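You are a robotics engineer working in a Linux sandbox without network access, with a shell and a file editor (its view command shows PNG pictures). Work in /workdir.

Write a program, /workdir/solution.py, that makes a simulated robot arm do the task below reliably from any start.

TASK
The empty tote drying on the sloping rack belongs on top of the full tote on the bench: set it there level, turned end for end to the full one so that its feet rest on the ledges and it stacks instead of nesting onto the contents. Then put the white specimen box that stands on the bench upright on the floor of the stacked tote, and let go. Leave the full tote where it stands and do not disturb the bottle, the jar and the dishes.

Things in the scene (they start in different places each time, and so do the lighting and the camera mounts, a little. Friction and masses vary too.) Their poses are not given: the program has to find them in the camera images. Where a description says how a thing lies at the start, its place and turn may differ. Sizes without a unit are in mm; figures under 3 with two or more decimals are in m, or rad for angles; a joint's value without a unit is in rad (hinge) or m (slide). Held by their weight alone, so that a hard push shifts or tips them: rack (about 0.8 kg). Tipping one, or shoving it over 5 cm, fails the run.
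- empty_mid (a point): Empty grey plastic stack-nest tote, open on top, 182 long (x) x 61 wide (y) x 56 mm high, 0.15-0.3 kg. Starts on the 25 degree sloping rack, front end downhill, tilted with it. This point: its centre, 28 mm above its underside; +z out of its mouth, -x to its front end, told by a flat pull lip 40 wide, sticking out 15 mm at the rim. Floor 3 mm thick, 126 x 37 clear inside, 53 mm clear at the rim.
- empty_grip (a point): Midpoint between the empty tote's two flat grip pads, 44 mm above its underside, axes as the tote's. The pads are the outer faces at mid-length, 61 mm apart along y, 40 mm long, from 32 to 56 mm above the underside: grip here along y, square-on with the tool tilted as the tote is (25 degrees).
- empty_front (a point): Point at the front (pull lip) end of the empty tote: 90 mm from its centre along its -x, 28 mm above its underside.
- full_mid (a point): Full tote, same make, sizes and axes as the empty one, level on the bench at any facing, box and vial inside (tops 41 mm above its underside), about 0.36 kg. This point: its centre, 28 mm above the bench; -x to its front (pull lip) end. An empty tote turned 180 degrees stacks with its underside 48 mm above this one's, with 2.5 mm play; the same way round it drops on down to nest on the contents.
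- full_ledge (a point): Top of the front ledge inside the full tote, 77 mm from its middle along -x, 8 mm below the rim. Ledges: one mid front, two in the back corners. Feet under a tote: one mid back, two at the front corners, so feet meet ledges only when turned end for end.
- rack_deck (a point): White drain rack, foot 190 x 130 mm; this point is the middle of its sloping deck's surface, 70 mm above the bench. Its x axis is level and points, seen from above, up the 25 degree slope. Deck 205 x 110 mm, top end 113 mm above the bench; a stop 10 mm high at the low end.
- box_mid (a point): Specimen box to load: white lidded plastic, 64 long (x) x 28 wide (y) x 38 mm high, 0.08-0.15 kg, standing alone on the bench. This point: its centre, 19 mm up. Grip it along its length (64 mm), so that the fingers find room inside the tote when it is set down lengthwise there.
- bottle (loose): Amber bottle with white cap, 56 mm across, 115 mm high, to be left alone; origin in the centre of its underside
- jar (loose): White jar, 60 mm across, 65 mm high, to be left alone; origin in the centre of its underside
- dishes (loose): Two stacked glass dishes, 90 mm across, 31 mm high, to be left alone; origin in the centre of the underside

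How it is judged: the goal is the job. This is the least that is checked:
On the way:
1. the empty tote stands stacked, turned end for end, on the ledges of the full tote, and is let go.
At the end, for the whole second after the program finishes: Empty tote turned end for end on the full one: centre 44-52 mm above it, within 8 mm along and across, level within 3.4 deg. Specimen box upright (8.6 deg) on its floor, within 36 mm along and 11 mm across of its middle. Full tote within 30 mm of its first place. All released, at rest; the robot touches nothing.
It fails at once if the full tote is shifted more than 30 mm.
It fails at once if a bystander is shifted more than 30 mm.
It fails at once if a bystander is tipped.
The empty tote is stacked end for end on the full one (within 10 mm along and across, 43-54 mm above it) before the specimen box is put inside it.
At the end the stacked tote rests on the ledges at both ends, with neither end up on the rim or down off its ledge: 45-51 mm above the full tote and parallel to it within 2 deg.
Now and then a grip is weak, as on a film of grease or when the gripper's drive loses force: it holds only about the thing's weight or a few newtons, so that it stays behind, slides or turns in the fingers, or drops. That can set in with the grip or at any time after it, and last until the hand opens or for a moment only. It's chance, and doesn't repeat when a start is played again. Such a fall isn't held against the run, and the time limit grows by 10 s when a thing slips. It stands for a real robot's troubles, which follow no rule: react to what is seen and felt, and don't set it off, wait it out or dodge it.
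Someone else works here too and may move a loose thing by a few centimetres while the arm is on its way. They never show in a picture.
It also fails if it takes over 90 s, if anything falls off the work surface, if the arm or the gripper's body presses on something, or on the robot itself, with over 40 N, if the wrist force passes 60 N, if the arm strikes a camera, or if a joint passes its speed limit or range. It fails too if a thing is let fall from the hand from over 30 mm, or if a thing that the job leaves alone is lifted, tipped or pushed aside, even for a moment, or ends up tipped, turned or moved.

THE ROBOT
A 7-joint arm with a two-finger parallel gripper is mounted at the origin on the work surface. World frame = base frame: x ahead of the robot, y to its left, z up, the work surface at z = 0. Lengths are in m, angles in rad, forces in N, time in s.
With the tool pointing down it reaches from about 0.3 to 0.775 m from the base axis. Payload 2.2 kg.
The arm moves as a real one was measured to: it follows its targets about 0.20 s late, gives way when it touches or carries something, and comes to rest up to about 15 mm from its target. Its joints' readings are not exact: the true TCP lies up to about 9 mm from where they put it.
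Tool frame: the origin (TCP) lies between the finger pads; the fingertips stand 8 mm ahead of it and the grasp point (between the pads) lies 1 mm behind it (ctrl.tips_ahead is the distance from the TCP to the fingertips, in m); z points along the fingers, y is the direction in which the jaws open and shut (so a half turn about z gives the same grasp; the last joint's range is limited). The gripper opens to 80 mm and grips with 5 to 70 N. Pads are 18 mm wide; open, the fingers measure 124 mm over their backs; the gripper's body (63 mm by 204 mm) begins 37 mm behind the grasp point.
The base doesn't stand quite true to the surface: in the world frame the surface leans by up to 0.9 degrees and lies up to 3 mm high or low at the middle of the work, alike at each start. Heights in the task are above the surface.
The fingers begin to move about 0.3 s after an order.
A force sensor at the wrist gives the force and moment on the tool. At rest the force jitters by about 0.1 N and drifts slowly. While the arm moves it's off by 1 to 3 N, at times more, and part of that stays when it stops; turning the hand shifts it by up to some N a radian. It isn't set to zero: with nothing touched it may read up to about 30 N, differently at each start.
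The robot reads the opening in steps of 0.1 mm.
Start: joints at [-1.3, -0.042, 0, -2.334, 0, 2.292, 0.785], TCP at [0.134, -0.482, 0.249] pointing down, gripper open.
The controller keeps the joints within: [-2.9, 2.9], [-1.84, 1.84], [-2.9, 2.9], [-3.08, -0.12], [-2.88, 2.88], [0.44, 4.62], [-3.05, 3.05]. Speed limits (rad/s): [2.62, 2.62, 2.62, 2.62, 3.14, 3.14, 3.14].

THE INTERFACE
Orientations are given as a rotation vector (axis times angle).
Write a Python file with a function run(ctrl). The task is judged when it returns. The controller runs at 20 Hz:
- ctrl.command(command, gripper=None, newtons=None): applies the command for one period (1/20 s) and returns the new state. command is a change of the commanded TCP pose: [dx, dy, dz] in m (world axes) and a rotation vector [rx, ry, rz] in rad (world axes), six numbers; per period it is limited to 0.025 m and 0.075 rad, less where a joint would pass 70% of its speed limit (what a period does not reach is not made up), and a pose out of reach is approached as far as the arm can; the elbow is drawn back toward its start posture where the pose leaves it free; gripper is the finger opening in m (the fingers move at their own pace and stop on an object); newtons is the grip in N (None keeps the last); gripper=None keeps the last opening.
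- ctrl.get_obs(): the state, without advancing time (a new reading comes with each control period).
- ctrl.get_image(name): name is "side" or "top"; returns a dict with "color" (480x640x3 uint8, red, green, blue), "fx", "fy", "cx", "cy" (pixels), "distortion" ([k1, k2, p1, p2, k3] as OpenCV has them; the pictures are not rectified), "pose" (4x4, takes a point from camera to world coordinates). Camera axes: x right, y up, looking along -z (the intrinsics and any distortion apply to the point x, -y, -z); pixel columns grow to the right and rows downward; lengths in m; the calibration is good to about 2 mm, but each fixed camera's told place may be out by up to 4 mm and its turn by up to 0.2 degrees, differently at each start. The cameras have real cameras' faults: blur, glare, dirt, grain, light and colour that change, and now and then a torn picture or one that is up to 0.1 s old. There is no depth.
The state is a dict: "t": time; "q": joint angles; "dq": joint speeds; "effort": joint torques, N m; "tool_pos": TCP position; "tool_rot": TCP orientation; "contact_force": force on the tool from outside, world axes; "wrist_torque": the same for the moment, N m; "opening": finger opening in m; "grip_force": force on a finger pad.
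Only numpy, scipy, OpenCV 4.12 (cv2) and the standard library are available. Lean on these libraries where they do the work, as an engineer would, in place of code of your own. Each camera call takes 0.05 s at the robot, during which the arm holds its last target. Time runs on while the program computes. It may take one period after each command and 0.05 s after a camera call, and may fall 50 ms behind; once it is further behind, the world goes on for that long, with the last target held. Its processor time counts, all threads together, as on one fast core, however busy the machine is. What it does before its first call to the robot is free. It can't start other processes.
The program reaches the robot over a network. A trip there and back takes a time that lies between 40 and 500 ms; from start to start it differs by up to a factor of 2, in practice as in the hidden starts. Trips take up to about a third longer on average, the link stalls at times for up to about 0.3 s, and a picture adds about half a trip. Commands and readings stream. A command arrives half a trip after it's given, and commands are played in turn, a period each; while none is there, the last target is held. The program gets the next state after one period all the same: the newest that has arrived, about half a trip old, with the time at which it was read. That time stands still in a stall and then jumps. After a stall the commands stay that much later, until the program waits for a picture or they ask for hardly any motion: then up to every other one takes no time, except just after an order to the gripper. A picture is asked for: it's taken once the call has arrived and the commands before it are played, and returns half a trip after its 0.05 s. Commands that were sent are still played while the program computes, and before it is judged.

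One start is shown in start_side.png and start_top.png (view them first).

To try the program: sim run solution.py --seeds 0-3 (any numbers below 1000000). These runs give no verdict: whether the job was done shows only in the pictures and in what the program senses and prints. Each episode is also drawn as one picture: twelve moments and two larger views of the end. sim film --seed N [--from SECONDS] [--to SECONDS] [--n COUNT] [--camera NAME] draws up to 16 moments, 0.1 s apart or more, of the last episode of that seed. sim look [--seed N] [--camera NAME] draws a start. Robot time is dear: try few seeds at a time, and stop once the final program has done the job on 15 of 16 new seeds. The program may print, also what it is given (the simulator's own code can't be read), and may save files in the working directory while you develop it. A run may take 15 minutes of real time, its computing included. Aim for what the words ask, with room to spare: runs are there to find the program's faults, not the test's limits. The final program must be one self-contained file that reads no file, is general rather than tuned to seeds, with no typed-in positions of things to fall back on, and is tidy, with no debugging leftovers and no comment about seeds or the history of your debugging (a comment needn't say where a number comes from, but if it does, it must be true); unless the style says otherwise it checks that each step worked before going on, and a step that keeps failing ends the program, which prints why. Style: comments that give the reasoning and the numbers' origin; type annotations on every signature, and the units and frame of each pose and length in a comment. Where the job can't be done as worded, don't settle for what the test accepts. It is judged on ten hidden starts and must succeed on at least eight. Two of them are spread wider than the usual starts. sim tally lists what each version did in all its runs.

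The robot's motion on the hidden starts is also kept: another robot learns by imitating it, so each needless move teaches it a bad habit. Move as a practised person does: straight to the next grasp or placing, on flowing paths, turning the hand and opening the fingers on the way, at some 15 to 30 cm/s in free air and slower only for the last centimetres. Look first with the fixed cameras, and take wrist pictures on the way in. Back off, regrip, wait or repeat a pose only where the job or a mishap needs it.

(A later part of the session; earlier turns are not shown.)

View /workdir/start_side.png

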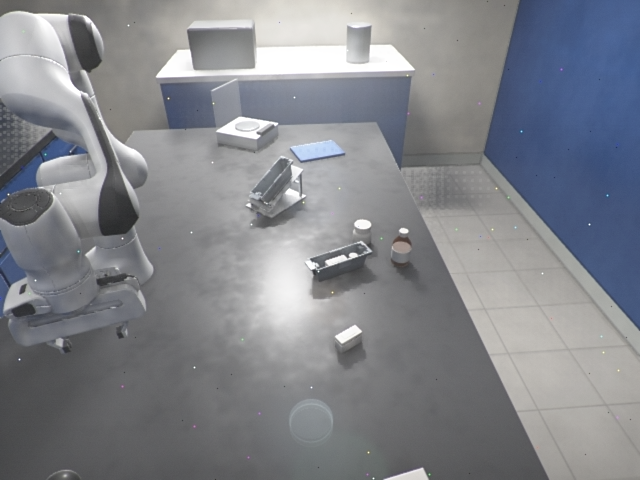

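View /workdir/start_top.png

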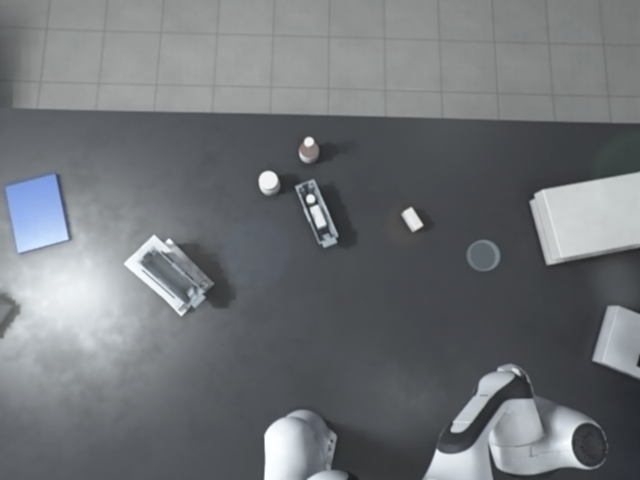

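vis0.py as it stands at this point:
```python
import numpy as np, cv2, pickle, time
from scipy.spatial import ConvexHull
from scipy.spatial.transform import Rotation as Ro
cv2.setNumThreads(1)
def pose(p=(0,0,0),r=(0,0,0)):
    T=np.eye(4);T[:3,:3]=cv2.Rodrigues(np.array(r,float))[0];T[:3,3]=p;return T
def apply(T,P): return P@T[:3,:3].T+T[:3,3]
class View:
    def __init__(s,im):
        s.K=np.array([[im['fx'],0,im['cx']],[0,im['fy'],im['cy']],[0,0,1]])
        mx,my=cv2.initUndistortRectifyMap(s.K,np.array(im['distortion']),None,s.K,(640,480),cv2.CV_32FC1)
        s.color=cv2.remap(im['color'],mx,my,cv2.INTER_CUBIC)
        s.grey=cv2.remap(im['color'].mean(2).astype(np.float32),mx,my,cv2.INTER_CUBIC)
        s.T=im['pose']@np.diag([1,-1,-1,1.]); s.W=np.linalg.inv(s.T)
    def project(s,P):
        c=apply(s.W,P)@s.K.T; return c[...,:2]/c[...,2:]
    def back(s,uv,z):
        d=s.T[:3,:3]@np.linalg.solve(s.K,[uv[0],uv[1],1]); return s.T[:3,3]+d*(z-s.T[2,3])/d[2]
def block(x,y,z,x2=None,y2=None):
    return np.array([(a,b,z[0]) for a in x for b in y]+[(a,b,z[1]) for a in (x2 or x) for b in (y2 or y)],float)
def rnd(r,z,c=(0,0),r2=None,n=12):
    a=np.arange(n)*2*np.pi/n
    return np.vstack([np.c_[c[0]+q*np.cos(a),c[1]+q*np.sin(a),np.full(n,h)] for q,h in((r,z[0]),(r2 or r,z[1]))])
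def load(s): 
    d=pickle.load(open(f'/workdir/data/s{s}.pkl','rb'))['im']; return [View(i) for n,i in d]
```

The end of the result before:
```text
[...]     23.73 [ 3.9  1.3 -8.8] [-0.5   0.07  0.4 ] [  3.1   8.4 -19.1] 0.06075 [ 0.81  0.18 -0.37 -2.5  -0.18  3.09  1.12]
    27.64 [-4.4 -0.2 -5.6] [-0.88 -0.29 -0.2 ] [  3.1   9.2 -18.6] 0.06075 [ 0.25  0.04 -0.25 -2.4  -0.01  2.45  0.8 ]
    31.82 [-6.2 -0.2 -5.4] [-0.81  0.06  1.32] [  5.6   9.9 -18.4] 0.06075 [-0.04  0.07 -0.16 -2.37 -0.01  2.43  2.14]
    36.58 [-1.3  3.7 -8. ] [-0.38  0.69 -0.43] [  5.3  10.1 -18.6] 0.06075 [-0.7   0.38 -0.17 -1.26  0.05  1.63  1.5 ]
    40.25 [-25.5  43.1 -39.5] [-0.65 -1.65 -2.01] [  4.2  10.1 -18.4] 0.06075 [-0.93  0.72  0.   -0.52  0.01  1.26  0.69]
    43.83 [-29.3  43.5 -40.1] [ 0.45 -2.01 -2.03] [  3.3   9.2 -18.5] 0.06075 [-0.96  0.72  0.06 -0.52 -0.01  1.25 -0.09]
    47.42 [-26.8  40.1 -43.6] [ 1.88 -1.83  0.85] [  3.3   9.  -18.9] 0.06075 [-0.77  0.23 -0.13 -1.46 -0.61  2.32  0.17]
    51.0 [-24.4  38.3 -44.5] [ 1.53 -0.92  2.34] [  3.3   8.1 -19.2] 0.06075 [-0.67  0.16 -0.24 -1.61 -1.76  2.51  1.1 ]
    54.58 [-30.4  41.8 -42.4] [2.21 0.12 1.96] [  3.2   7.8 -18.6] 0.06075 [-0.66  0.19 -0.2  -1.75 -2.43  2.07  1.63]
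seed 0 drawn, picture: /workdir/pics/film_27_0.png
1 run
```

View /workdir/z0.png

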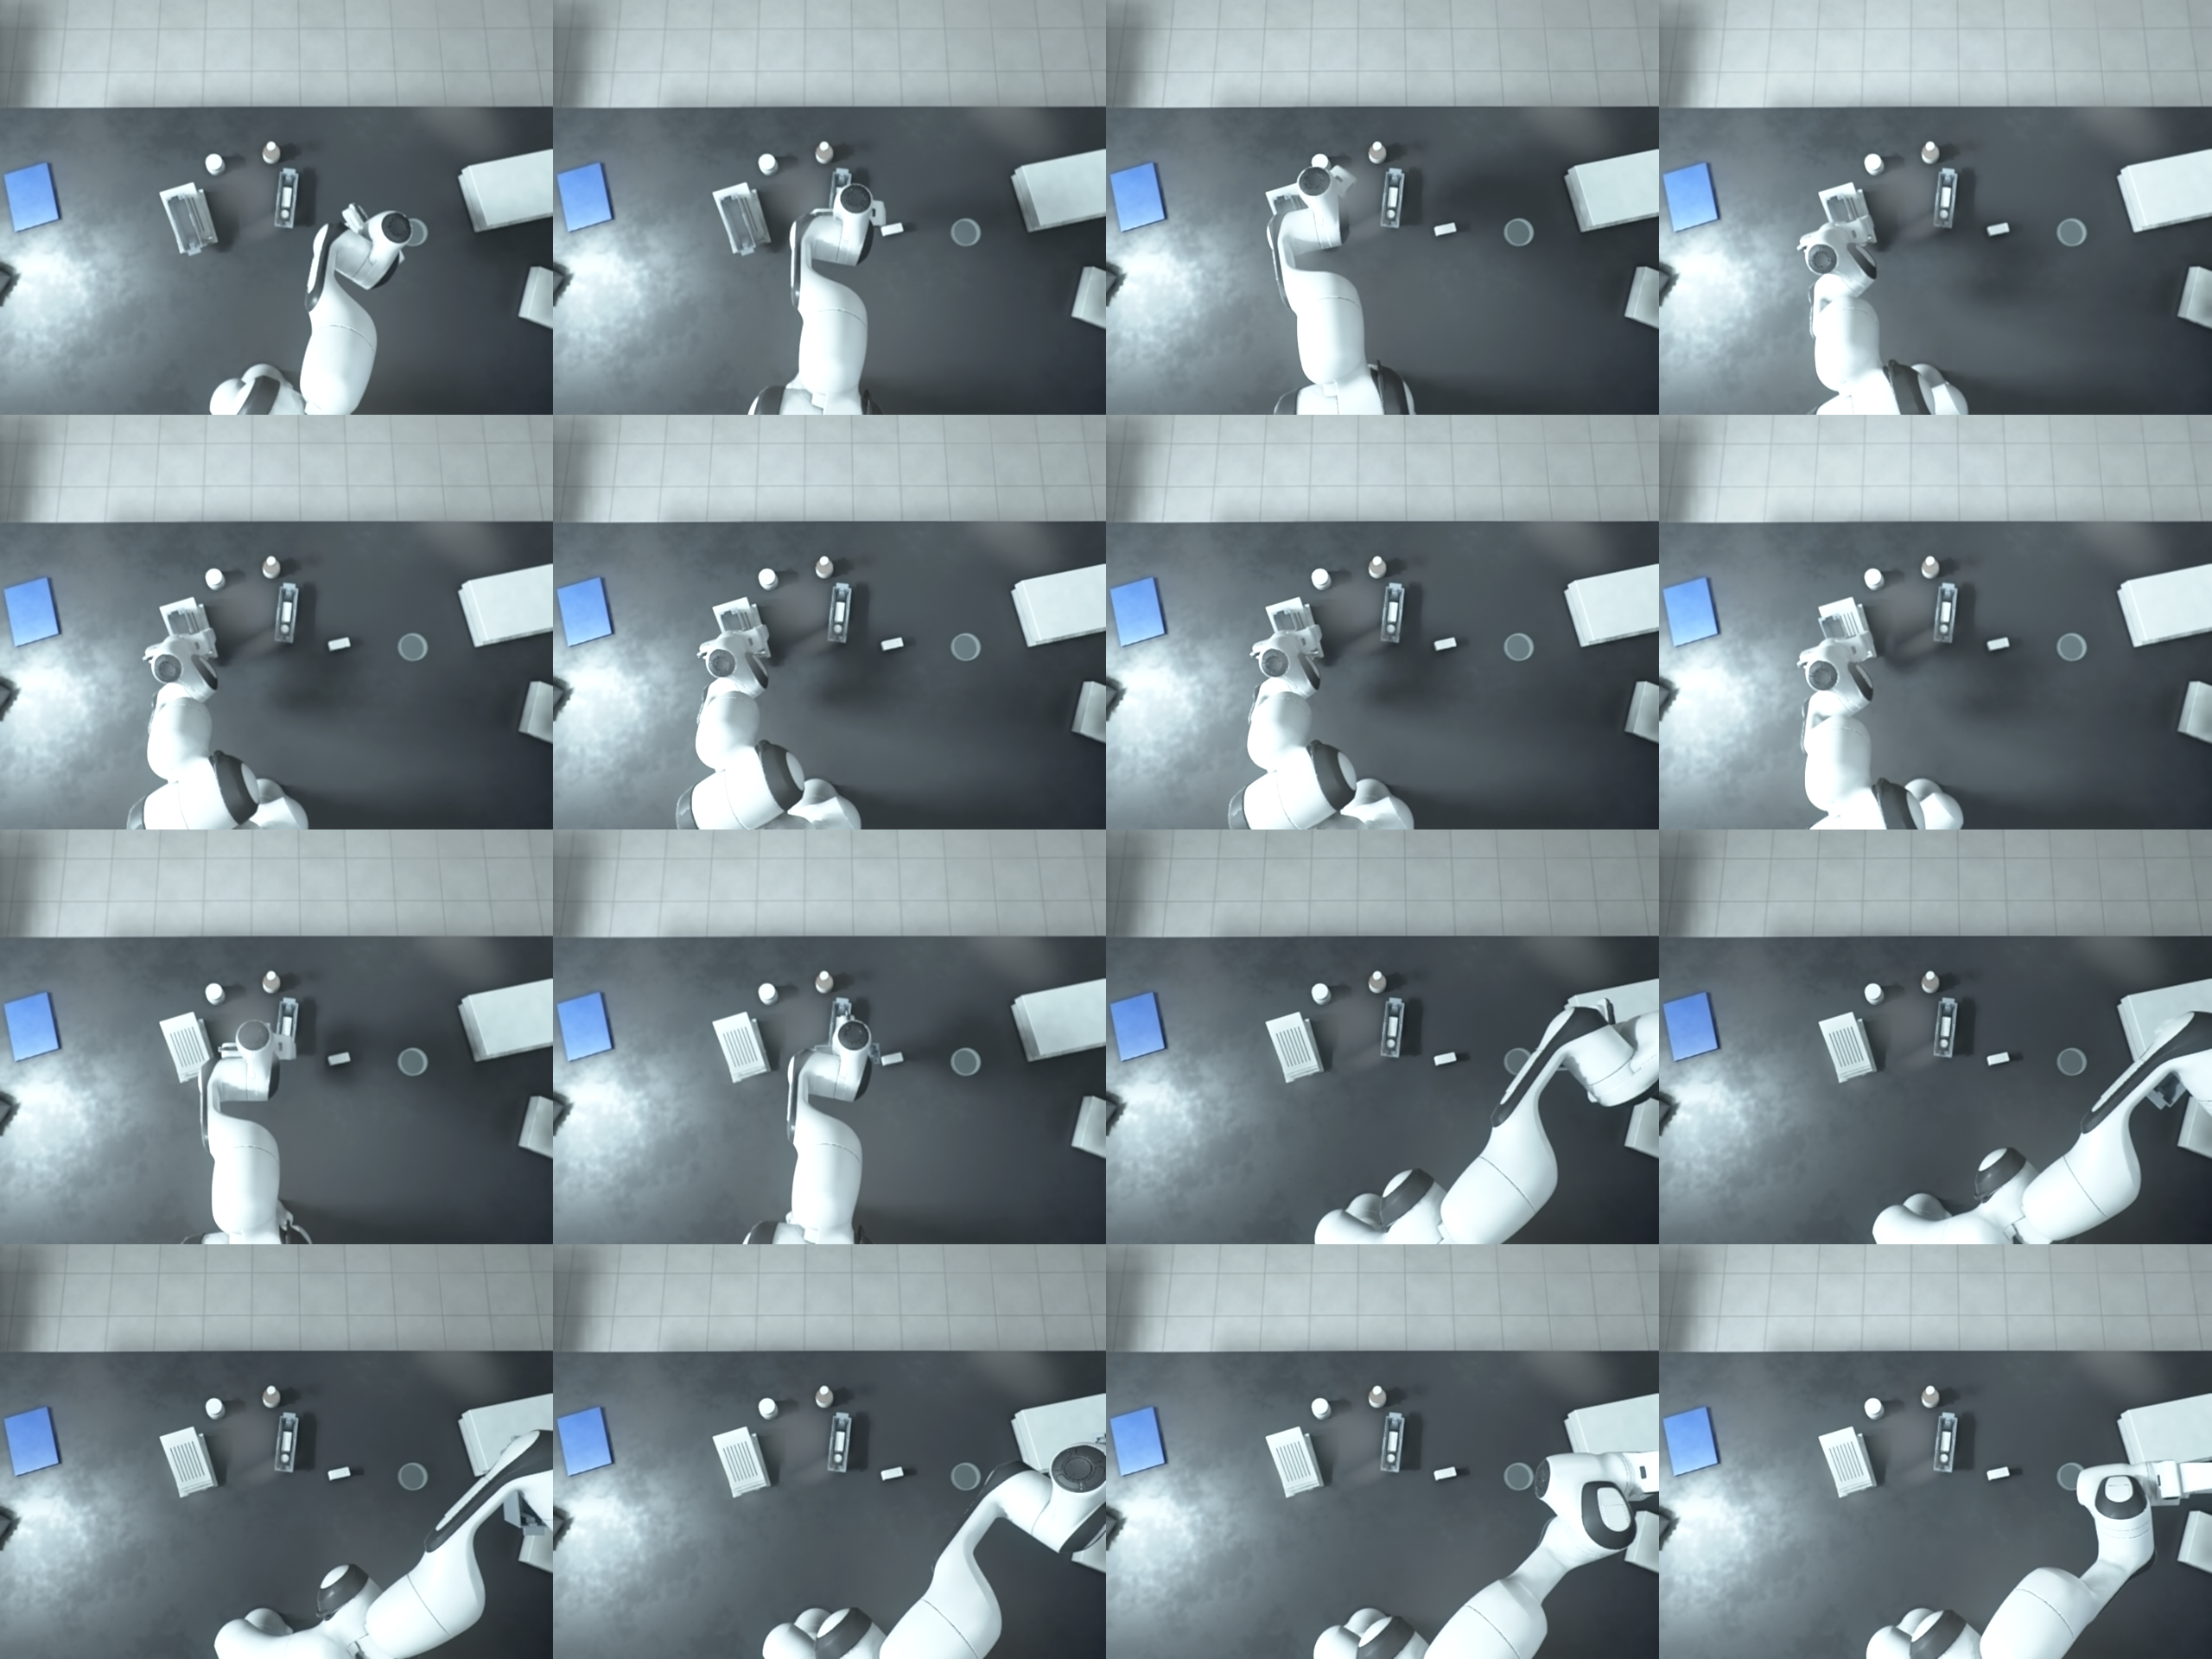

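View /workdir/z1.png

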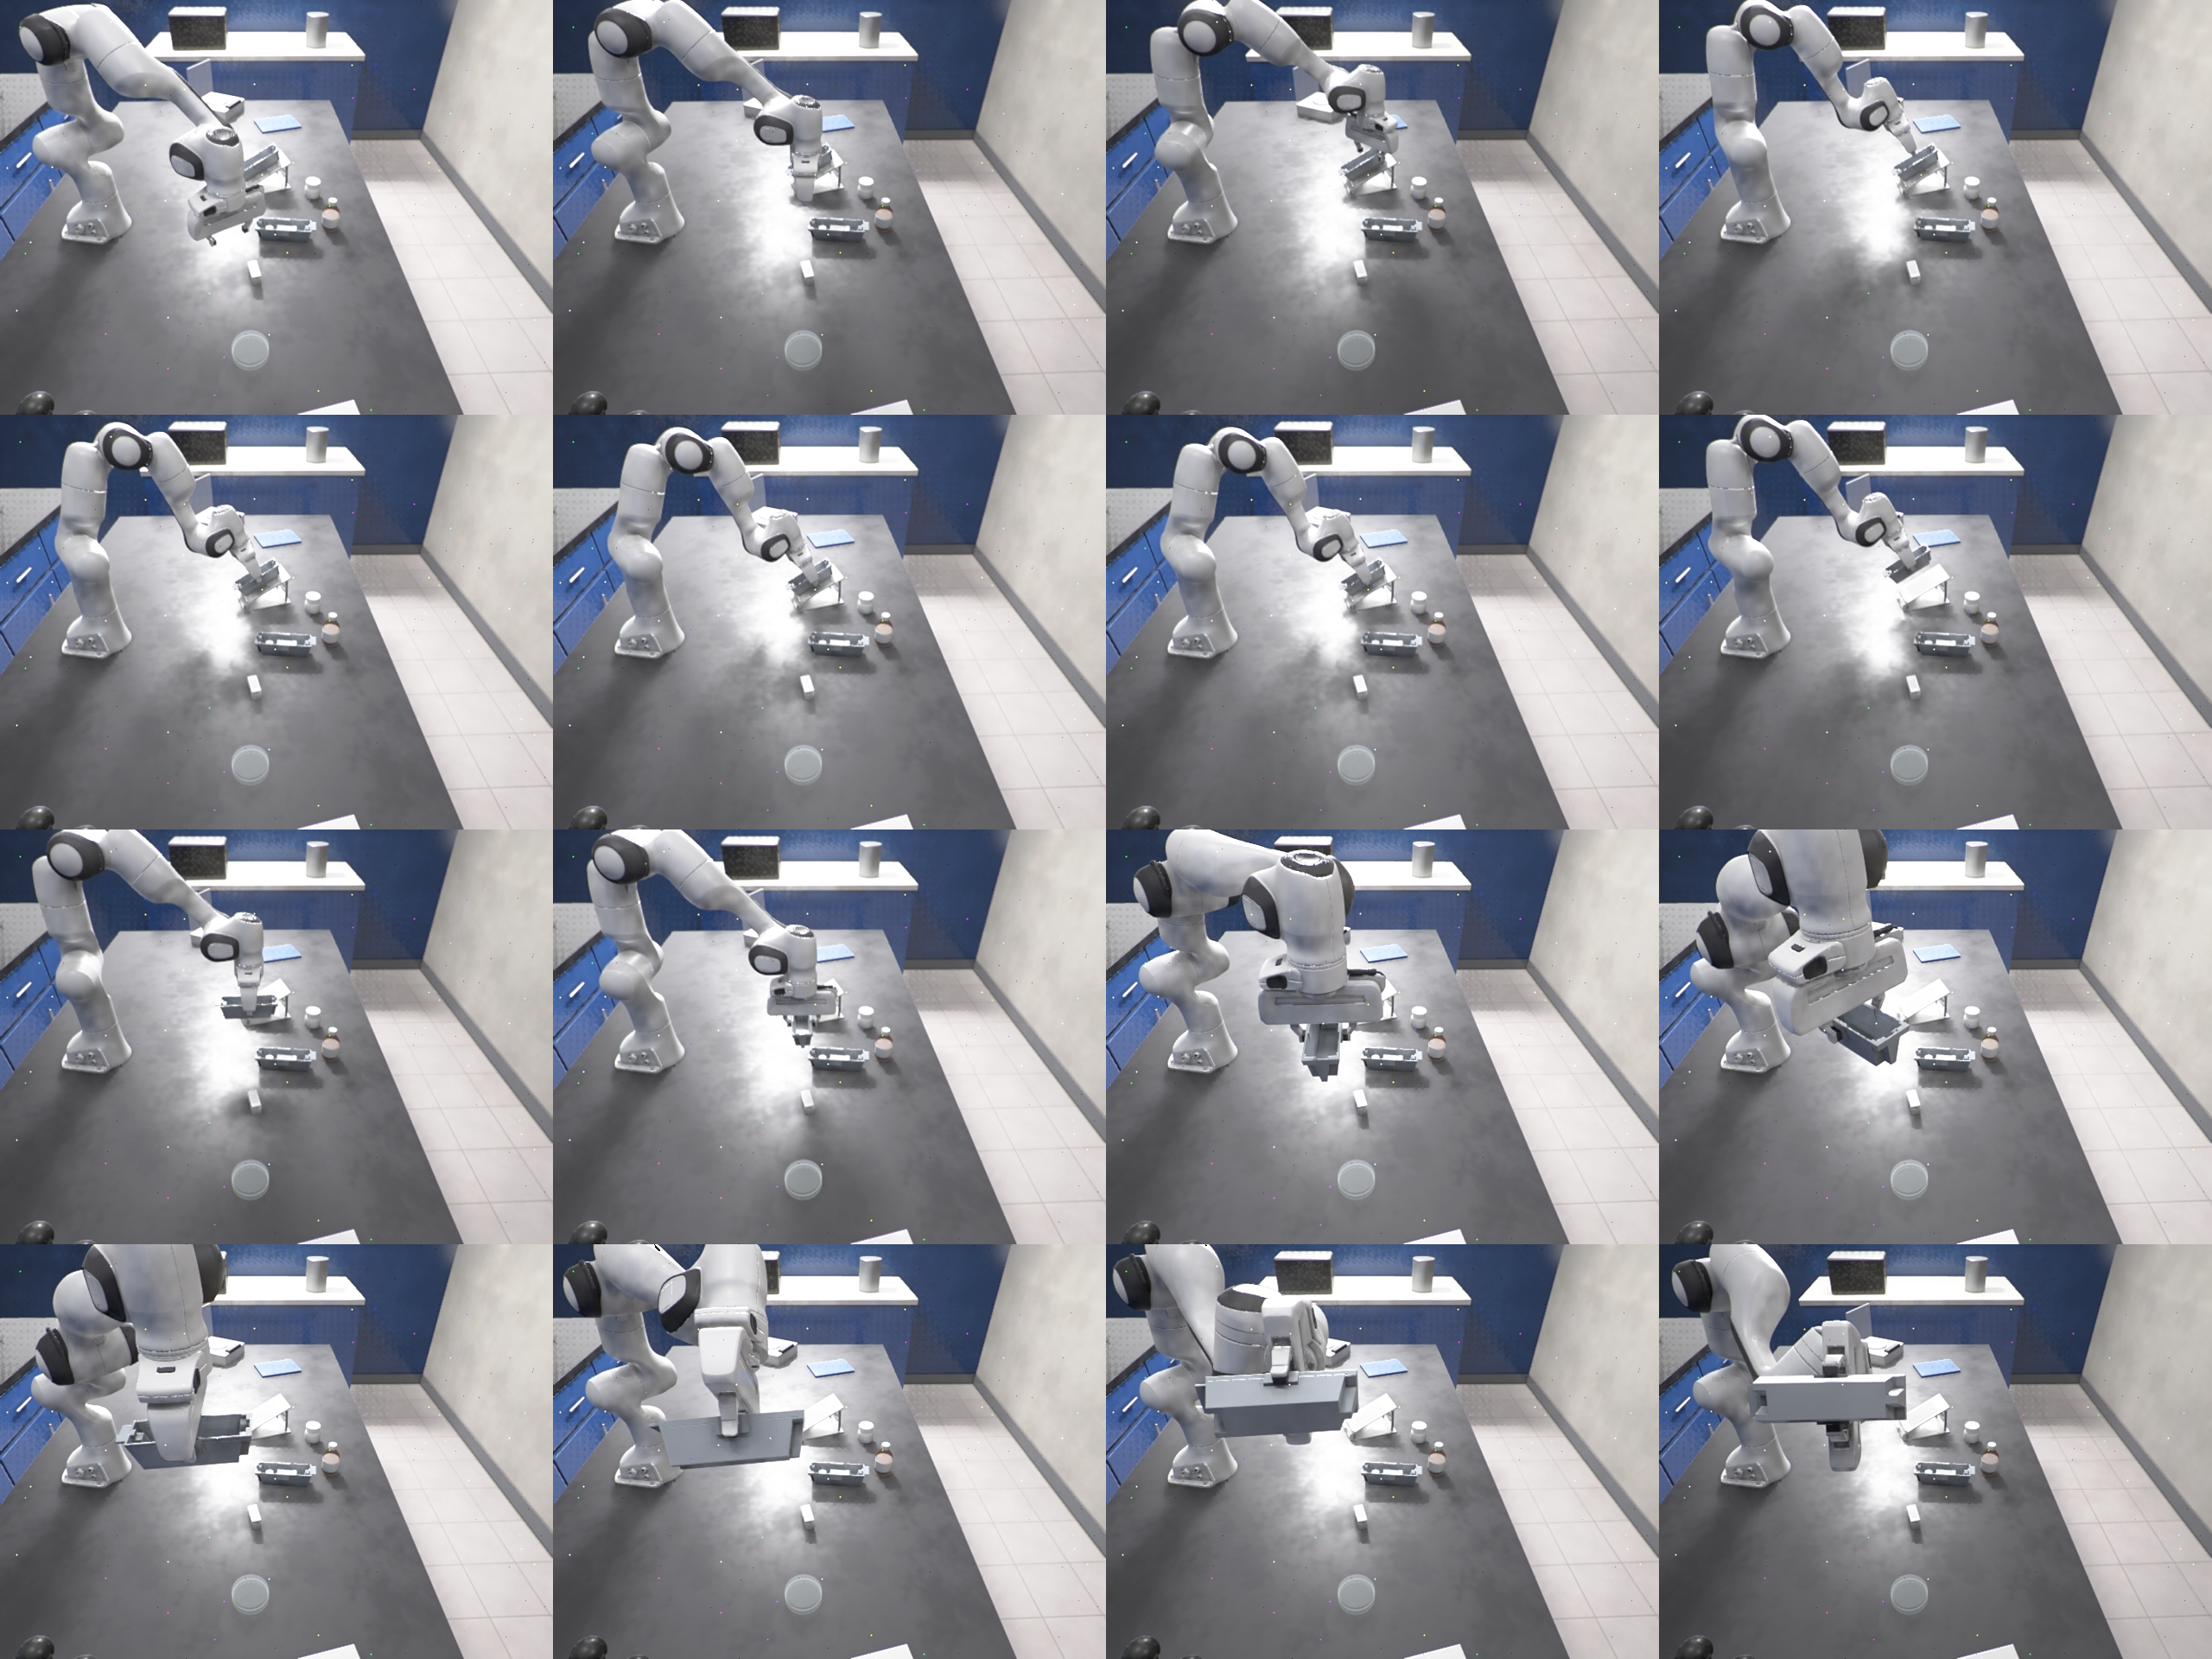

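```bash
cd /workdir; python3 -c "
import pickle,cv2,numpy as np
from vis0 import *
L,I=pickle.load(open('data/ex1.pkl','rb'))
J=[]
for k,c in [(11,(250,215)),(12,(210,200)),(13,(215,200)),(14,(205,190)),(15,(200,160)),(16,(200,170))]:
  a=View(I[k][1]).color[c[1]-90:c[1]+90,c[0]-110:c[0]+110,::-1]
  a=(255*(a/255.)**.7).astype(np.uint8)
  J.append(cv2.resize(a,None,fx=4,fy=4,interpolation=cv2.INTER_CUBIC))
cv2.imwrite('z.png',np.vstack([np.hstack(J[i*2:i*2+2]) for i in range(3)]))
np.set_printoptions(suppress=True,linewidth=200)
for p,r,o in L[60:120:2]+L[240:345:2]: print(round(o['t'],2),(p*1e3).round(1),(o['tool_pos']*1e3).round(1),o['contact_force'].round(1),o['wrist_torque'].round(2),o['opening'],round(o['grip_force'],1))
"
```

View /workdir/z.png

View /workdir/pics/film_27_0.png

```text
4.04 [ 450.1 -299.6  200. ] [ 444.7 -295.1  199.7] [  4.6  10.1 -16.5] [ 0.28 -0.04  0.08] 0.080055 0.0
4.14 [ 450.8 -296.8  200. ] [ 444.7 -295.1  199.7] [  4.4   9.9 -16.7] [ 0.29 -0.04  0.07] 0.080055 0.0
4.25 [ 452.1 -291.4  200. ] [ 444.7 -295.1  199.7] [  4.6  10.1 -16.5] [ 0.28 -0.04  0.08] 0.080055 0.0
4.35 [ 454.1 -283.8  200. ] [ 444.8 -294.8  199.7] [  4.4   9.5 -16.9] [ 0.25 -0.02  0.07] 0.080055 0.0
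4.43 [ 456.5 -274.2  200. ] [ 445.7 -293.6  199.7] [  3.9   9.9 -16.7] [ 0.25 -0.02  0.07] 0.080055 0.0
4.55 [ 459.3 -262.9  200. ] [ 448.4 -289.3  199.7] [  5.1  10.5 -17.1] [ 0.24 -0.02  0.06] 0.080055 0.0
4.62 [ 462.4 -250.4  200. ] [ 451.1 -285.1  199.7] [  5.    9.1 -16.5] [ 0.25 -0.01  0.06] 0.080055 0.0
4.73 [ 465.8 -236.7  200. ] [ 455.6 -277.7  199.6] [  5.    9.1 -15.5] [ 0.23 -0.04  0.06] 0.080055 0.0
4.84 [ 469.4 -222.3  200. ] [ 460.2 -268.4  198.8] [  4.1   9.1 -16.4] [ 0.22 -0.04  0.06] 0.080055 0.0
4.95 [ 473.1 -207.5  200. ] [ 464.8 -256.4  197.1] [  4.7   9.7 -16.4] [ 0.2  -0.04  0.05] 0.080055 0.0
5.03 [ 476.9 -192.5  200. ] [ 468.4 -245.6  195.7] [  4.7   9.1 -17.2] [ 0.2  -0.06  0.04] 0.080055 0.0
5.14 [ 480.6 -177.7  200. ] [ 473.1 -230.4  194.7] [  1.6   8.5 -19.5] [ 0.19 -0.06  0.04] 0.080055 0.0
5.24 [ 484.2 -163.3  200. ] [ 477.2 -215.4  194.5] [  4.5   8.  -16.1] [ 0.19 -0.07  0.03] 0.080055 0.0
5.34 [ 487.6 -149.6  200. ] [ 481.1 -200.1  194.8] [  3.8   9.6 -16. ] [ 0.19 -0.07  0.03] 0.080055 0.0
5.45 [ 490.7 -137.1  200. ] [ 485.  -183.6  195.2] [  3.1   9.4 -16. ] [ 0.2  -0.08  0.02] 0.080055 0.0
5.54 [ 493.5 -125.8  200. ] [ 488.1 -170.   195.5] [  3.4   9.9 -15.1] [ 0.19 -0.08  0.01] 0.080055 0.0
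5.62 [ 495.9 -116.2  200. ] [ 490.5 -159.2  195.7] [  2.8  10.2 -16.1] [ 0.18 -0.08  0.01] 0.080055 0.0
5.73 [ 497.9 -108.6  200. ] [ 494.  -143.5  195.9] [  4.6   8.7 -14.8] [ 0.18 -0.09  0.  ] 0.080055 0.0
5.84 [ 499.2 -103.2  200. ] [ 496.9 -130.4  196. ] [  4.1   8.6 -17.1] [ 0.18 -0.11 -0.01] 0.080055 0.0
5.95 [ 499.9 -100.4  200. ] [ 499.5 -119.2  196.1] [  4.7   9.3 -15.7] [ 0.18 -0.11 -0.01] 0.080055 0.0
6.04 [ 500. -100.  200.] [ 501.2 -111.4  196.1] [  4.    9.1 -15.8] [ 0.17 -0.1   0.  ] 0.080055 0.0
6.15 [ 500. -100.  200.] [ 502.8 -104.3  196.1] [  3.    9.6 -15.9] [ 0.19 -0.13 -0.  ] 0.080055 0.0
6.24 [ 500. -100.  200.] [ 503.7 -100.2  196.1] [  2.6   9.1 -16.4] [ 0.17 -0.12 -0.01] 0.080055 0.0
6.35 [ 500. -100.  200.] [504.1 -97.9 196.1] [  3.1   9.4 -16.1] [ 0.18 -0.13 -0.01] 0.080055 0.0
6.42 [ 500. -100.  200.] [504.2 -97.9 196.1] [  3.    9.2 -16.8] [ 0.17 -0.12 -0.02] 0.080055 0.0
6.54 [ 500. -100.  200.] [504.  -98.8 196. ] [  2.9   8.8 -16.4] [ 0.14 -0.11 -0.02] 0.080055 0.0
6.63 [ 500. -100.  200.] [503.9 -99.4 195.9] [  3.    9.1 -16.3] [ 0.15 -0.11 -0.02] 0.080055 0.0
6.74 [ 500. -100.  200.] [503.8 -99.7 195.8] [  3.1   9.3 -16.4] [ 0.16 -0.11 -0.03] 0.080055 0.0
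6.83 [ 500. -100.  200.] [503.8 -99.7 195.7] [  3.2   9.3 -16.4] [ 0.16 -0.11 -0.01] 0.080055 0.0
6.95 [ 500. -100.  200.] [503.8 -99.6 195.7] [  3.    9.4 -16.3] [ 0.17 -0.11 -0.03] 0.080055 0.0
14.65 [493.7 240.3 169.2] [495.  238.2 170.5] [  3.1   8.5 -17.1] [-0.06  0.71  0.07] 0.080055 0.0
14.78 [494.8 240.6 166.8] [495.  238.2 170.5] [  3.2   8.6 -17.2] [-0.07  0.72  0.07] 0.080055 0.0
14.88 [496.7 241.2 162.5] [495.  238.2 170.5] [  3.1   8.6 -17.2] [-0.07  0.72  0.07] 0.080055 0.0
14.97 [499.3 242.  156.8] [495.1 238.2 170.2] [  3.    8.8 -17.1] [-0.07  0.72  0.07] 0.080055 0.0
15.07 [502.2 242.9 150.3] [495.2 238.1 169.2] [  2.9   8.7 -16.5] [-0.06  0.71  0.07] 0.080055 0.0
15.15 [505.2 243.8 143.5] [495.2 238.  167.2] [  2.3   9.  -16.8] [-0.07  0.72  0.08] 0.080055 0.0
15.27 [508.1 244.7 137. ] [495.2 237.7 162.1] [  3.3   8.7 -17. ] [-0.07  0.7   0.06] 0.080055 0.0
15.37 [510.6 245.4 131.3] [495.2 237.4 156.1] [  3.2   8.  -17.3] [-0.08  0.74  0.07] 0.080055 0.0
15.45 [512.5 246.  127. ] [496.1 237.5 150.6] [  3.5   9.1 -16.6] [-0.07  0.73  0.07] 0.080055 0.0
15.54 [513.6 246.4 124.6] [498.  237.9 144.6] [  2.8   7.9 -17.2] [-0.09  0.73  0.07] 0.080055 0.0
15.67 [513.8 246.4 124.3] [501.3 238.9 136.8] [  4.3   8.6 -17.7] [-0.08  0.72  0.07] 0.080055 0.0
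15.77 [513.8 246.4 124.3] [503.7 239.9 131.3] [  3.6   8.5 -17.3] [-0.08  0.72  0.07] 0.080055 0.0
15.83 [513.8 246.4 124.3] [505.1 240.6 128.3] [  3.6   8.9 -17.3] [-0.07  0.72  0.07] 0.080055 0.0
15.97 [513.8 246.4 124.3] [506.9 241.8 124.6] [  3.4   9.1 -17.6] [-0.06  0.72  0.07] 0.080055 0.0
16.06 [513.8 246.4 124.3] [507.5 242.4 123.8] [  3.6   8.5 -17.2] [-0.06  0.72  0.07] 0.080055 0.0
16.16 [513.8 246.4 124.3] [507.8 242.9 123.8] [  3.1   8.8 -17.2] [-0.06  0.72  0.07] 0.080055 0.0
16.27 [513.8 246.4 124.3] [508.  243.1 124.1] [  3.2   8.6 -17. ] [-0.06  0.72  0.07] 0.080055 0.0
16.37 [513.8 246.4 124.3] [508.2 243.1 124.2] [  3.    8.4 -16.9] [-0.06  0.72  0.07] 0.080055 0.0
16.4 [513.8 246.4 124.3] [508.3 243.2 124.3] [  2.7   8.5 -17. ] [-0.07  0.73  0.07] 0.080055 0.0
16.57 [513.8 246.4 124.3] [508.6 243.2 124.5] [  3.2   8.8 -17.1] [-0.07  0.71  0.07] 0.080055 0.0
17.21 [513.9 246.4 124.1] [509.  243.6 124.7] [  3.3   8.6 -17.3] [-0.07  0.72  0.07] 0.080055 0.0
17.28 [514.5 246.7 123.1] [509.  243.5 124.7] [  3.2   8.7 -17.1] [-0.07  0.71  0.07] 0.080055 0.0
17.4 [515.8 247.2 121.3] [509.  243.5 124.7] [  2.9   8.5 -17.1] [-0.07  0.72  0.07] 0.080055 0.0
17.49 [517.4 247.9 119. ] [509.1 243.4 124.7] [  3.1   8.4 -17.3] [-0.07  0.72  0.07] 0.080055 0.0
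17.6 [519.2 248.7 116.3] [509.1 243.4 124.2] [  3.    8.5 -17.7] [-0.08  0.71  0.07] 0.080055 0.0
17.71 [521.2 249.4 113.6] [509.5 243.3 123.1] [  2.3   8.5 -17.3] [-0.08  0.73  0.08] 0.080055 0.0
17.8 [523.  250.2 110.9] [510.3 243.3 121.6] [  3.1   8.8 -16.6] [-0.06  0.72  0.07] 0.080055 0.0
17.91 [524.6 250.9 108.6] [512.  243.4 119.4] [  3.2   9.1 -17.4] [-0.07  0.71  0.06] 0.080055 0.0
18.01 [525.9 251.4 106.8] [513.9 243.5 116.9] [  2.9   8.9 -17.1] [-0.07  0.71  0.07] 0.080055 0.0
18.09 [526.6 251.7 105.8] [515.6 243.7 114.6] [  2.8   8.5 -16.7] [-0.07  0.71  0.07] 0.080055 0.0
18.2 [526.7 251.7 105.7] [517.6 244.3 111.8] [  2.8   7.8 -17.8] [-0.07  0.72  0.06] 0.080055 0.0
18.27 [526.7 251.7 105.7] [518.8 244.9 110. ] [  3.2   8.4 -17.1] [-0.07  0.71  0.06] 0.080055 0.0
18.38 [526.7 251.7 105.7] [520.1 245.6 108. ] [  3.4   8.7 -16.6] [-0.07  0.71  0.08] 0.080055 0.0
18.5 [526.7 251.7 105.7] [521.1 246.1 106.6] [  3.1   8.3 -17. ] [-0.06  0.72  0.07] 0.080055 0.0
18.61 [526.7 251.7 105.7] [521.6 246.2 106.2] [  3.1   8.6 -17. ] [-0.07  0.7   0.07] 0.080055 0.0
18.69 [526.7 251.7 105.7] [521.8 246.1 106.2] [  3.1   8.6 -17.1] [-0.07  0.71  0.07] 0.080055 0.0
18.77 [526.7 251.7 105.7] [522.  246.1 106.3] [  3.1   8.6 -17. ] [-0.07  0.71  0.07] 0.080055 0.0
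18.9 [526.7 251.7 105.7] [522.1 246.1 106.4] [  3.2   8.5 -17.2] [-0.06  0.71  0.07] 0.080055 0.0
19.0 [526.7 251.7 105.7] [522.1 246.2 106.4] [  3.1   8.2 -17.1] [-0.07  0.72  0.07] 0.080055 0.0
19.11 [526.7 251.7 105.7] [522.2 246.3 106.5] [  3.3   8.3 -17. ] [-0.07  0.71  0.07] 0.080055 0.0
19.78 [526.7 251.7 105.7] [522.3 246.6 106.5] [  3.5   8.8 -17. ] [-0.07  0.71  0.07] 0.080055 0.0
19.87 [526.7 251.7 105.7] [522.3 246.5 106.5] [  3.3   8.4 -17. ] [-0.07  0.71  0.06] 0.080055 0.0
19.97 [526.7 251.7 105.7] [522.3 246.5 106.5] [  3.4   8.5 -16.9] [-0.06  0.7   0.07] 0.080055 0.0
20.07 [526.7 251.7 105.7] [522.3 246.5 106.6] [  3.4   8.8 -17.1] [-0.07  0.71  0.07] 0.080055 0.0
20.18 [526.7 251.7 105.7] [522.4 246.5 106.6] [  3.5   8.7 -16.8] [-0.06  0.71  0.08] 0.07992 0.0
20.27 [526.7 251.7 105.7] [522.4 246.5 106.6] [  3.3   8.5 -17.1] [-0.07  0.7   0.06] 0.073035 0.0
20.38 [526.7 251.7 105.7] [522.4 246.6 106.6] [  3.4   8.7 -17. ] [-0.06  0.71  0.06] 0.06264 0.0
20.48 [526.7 251.7 105.7] [522.4 246.6 106.6] [  2.6   8.1 -16.7] [-0.13  0.84  0.06] 0.06075 40.0
20.57 [526.7 251.7 105.7] [522.5 246.6 106.6] [  2.2   7.8 -16.5] [-0.19  0.93  0.05] 0.06075 40.0
20.69 [526.7 251.7 105.7] [522.5 246.6 106.6] [  1.7   7.6 -16.1] [-0.25  0.99  0.02] 0.06075 40.0
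20.75 [526.7 251.7 105.7] [522.5 246.6 106.6] [  1.5   7.6 -16.1] [-0.28  1.    0.02] 0.06075 40.0
20.88 [526.7 251.7 105.7] [522.6 246.7 106.7] [  1.3   7.5 -16. ] [-0.3   1.   -0.01] 0.06075 40.0
20.98 [526.7 251.7 105.7] [522.6 246.7 106.7] [  1.4   7.5 -16.1] [-0.32  1.   -0.01] 0.06075 39.9
```

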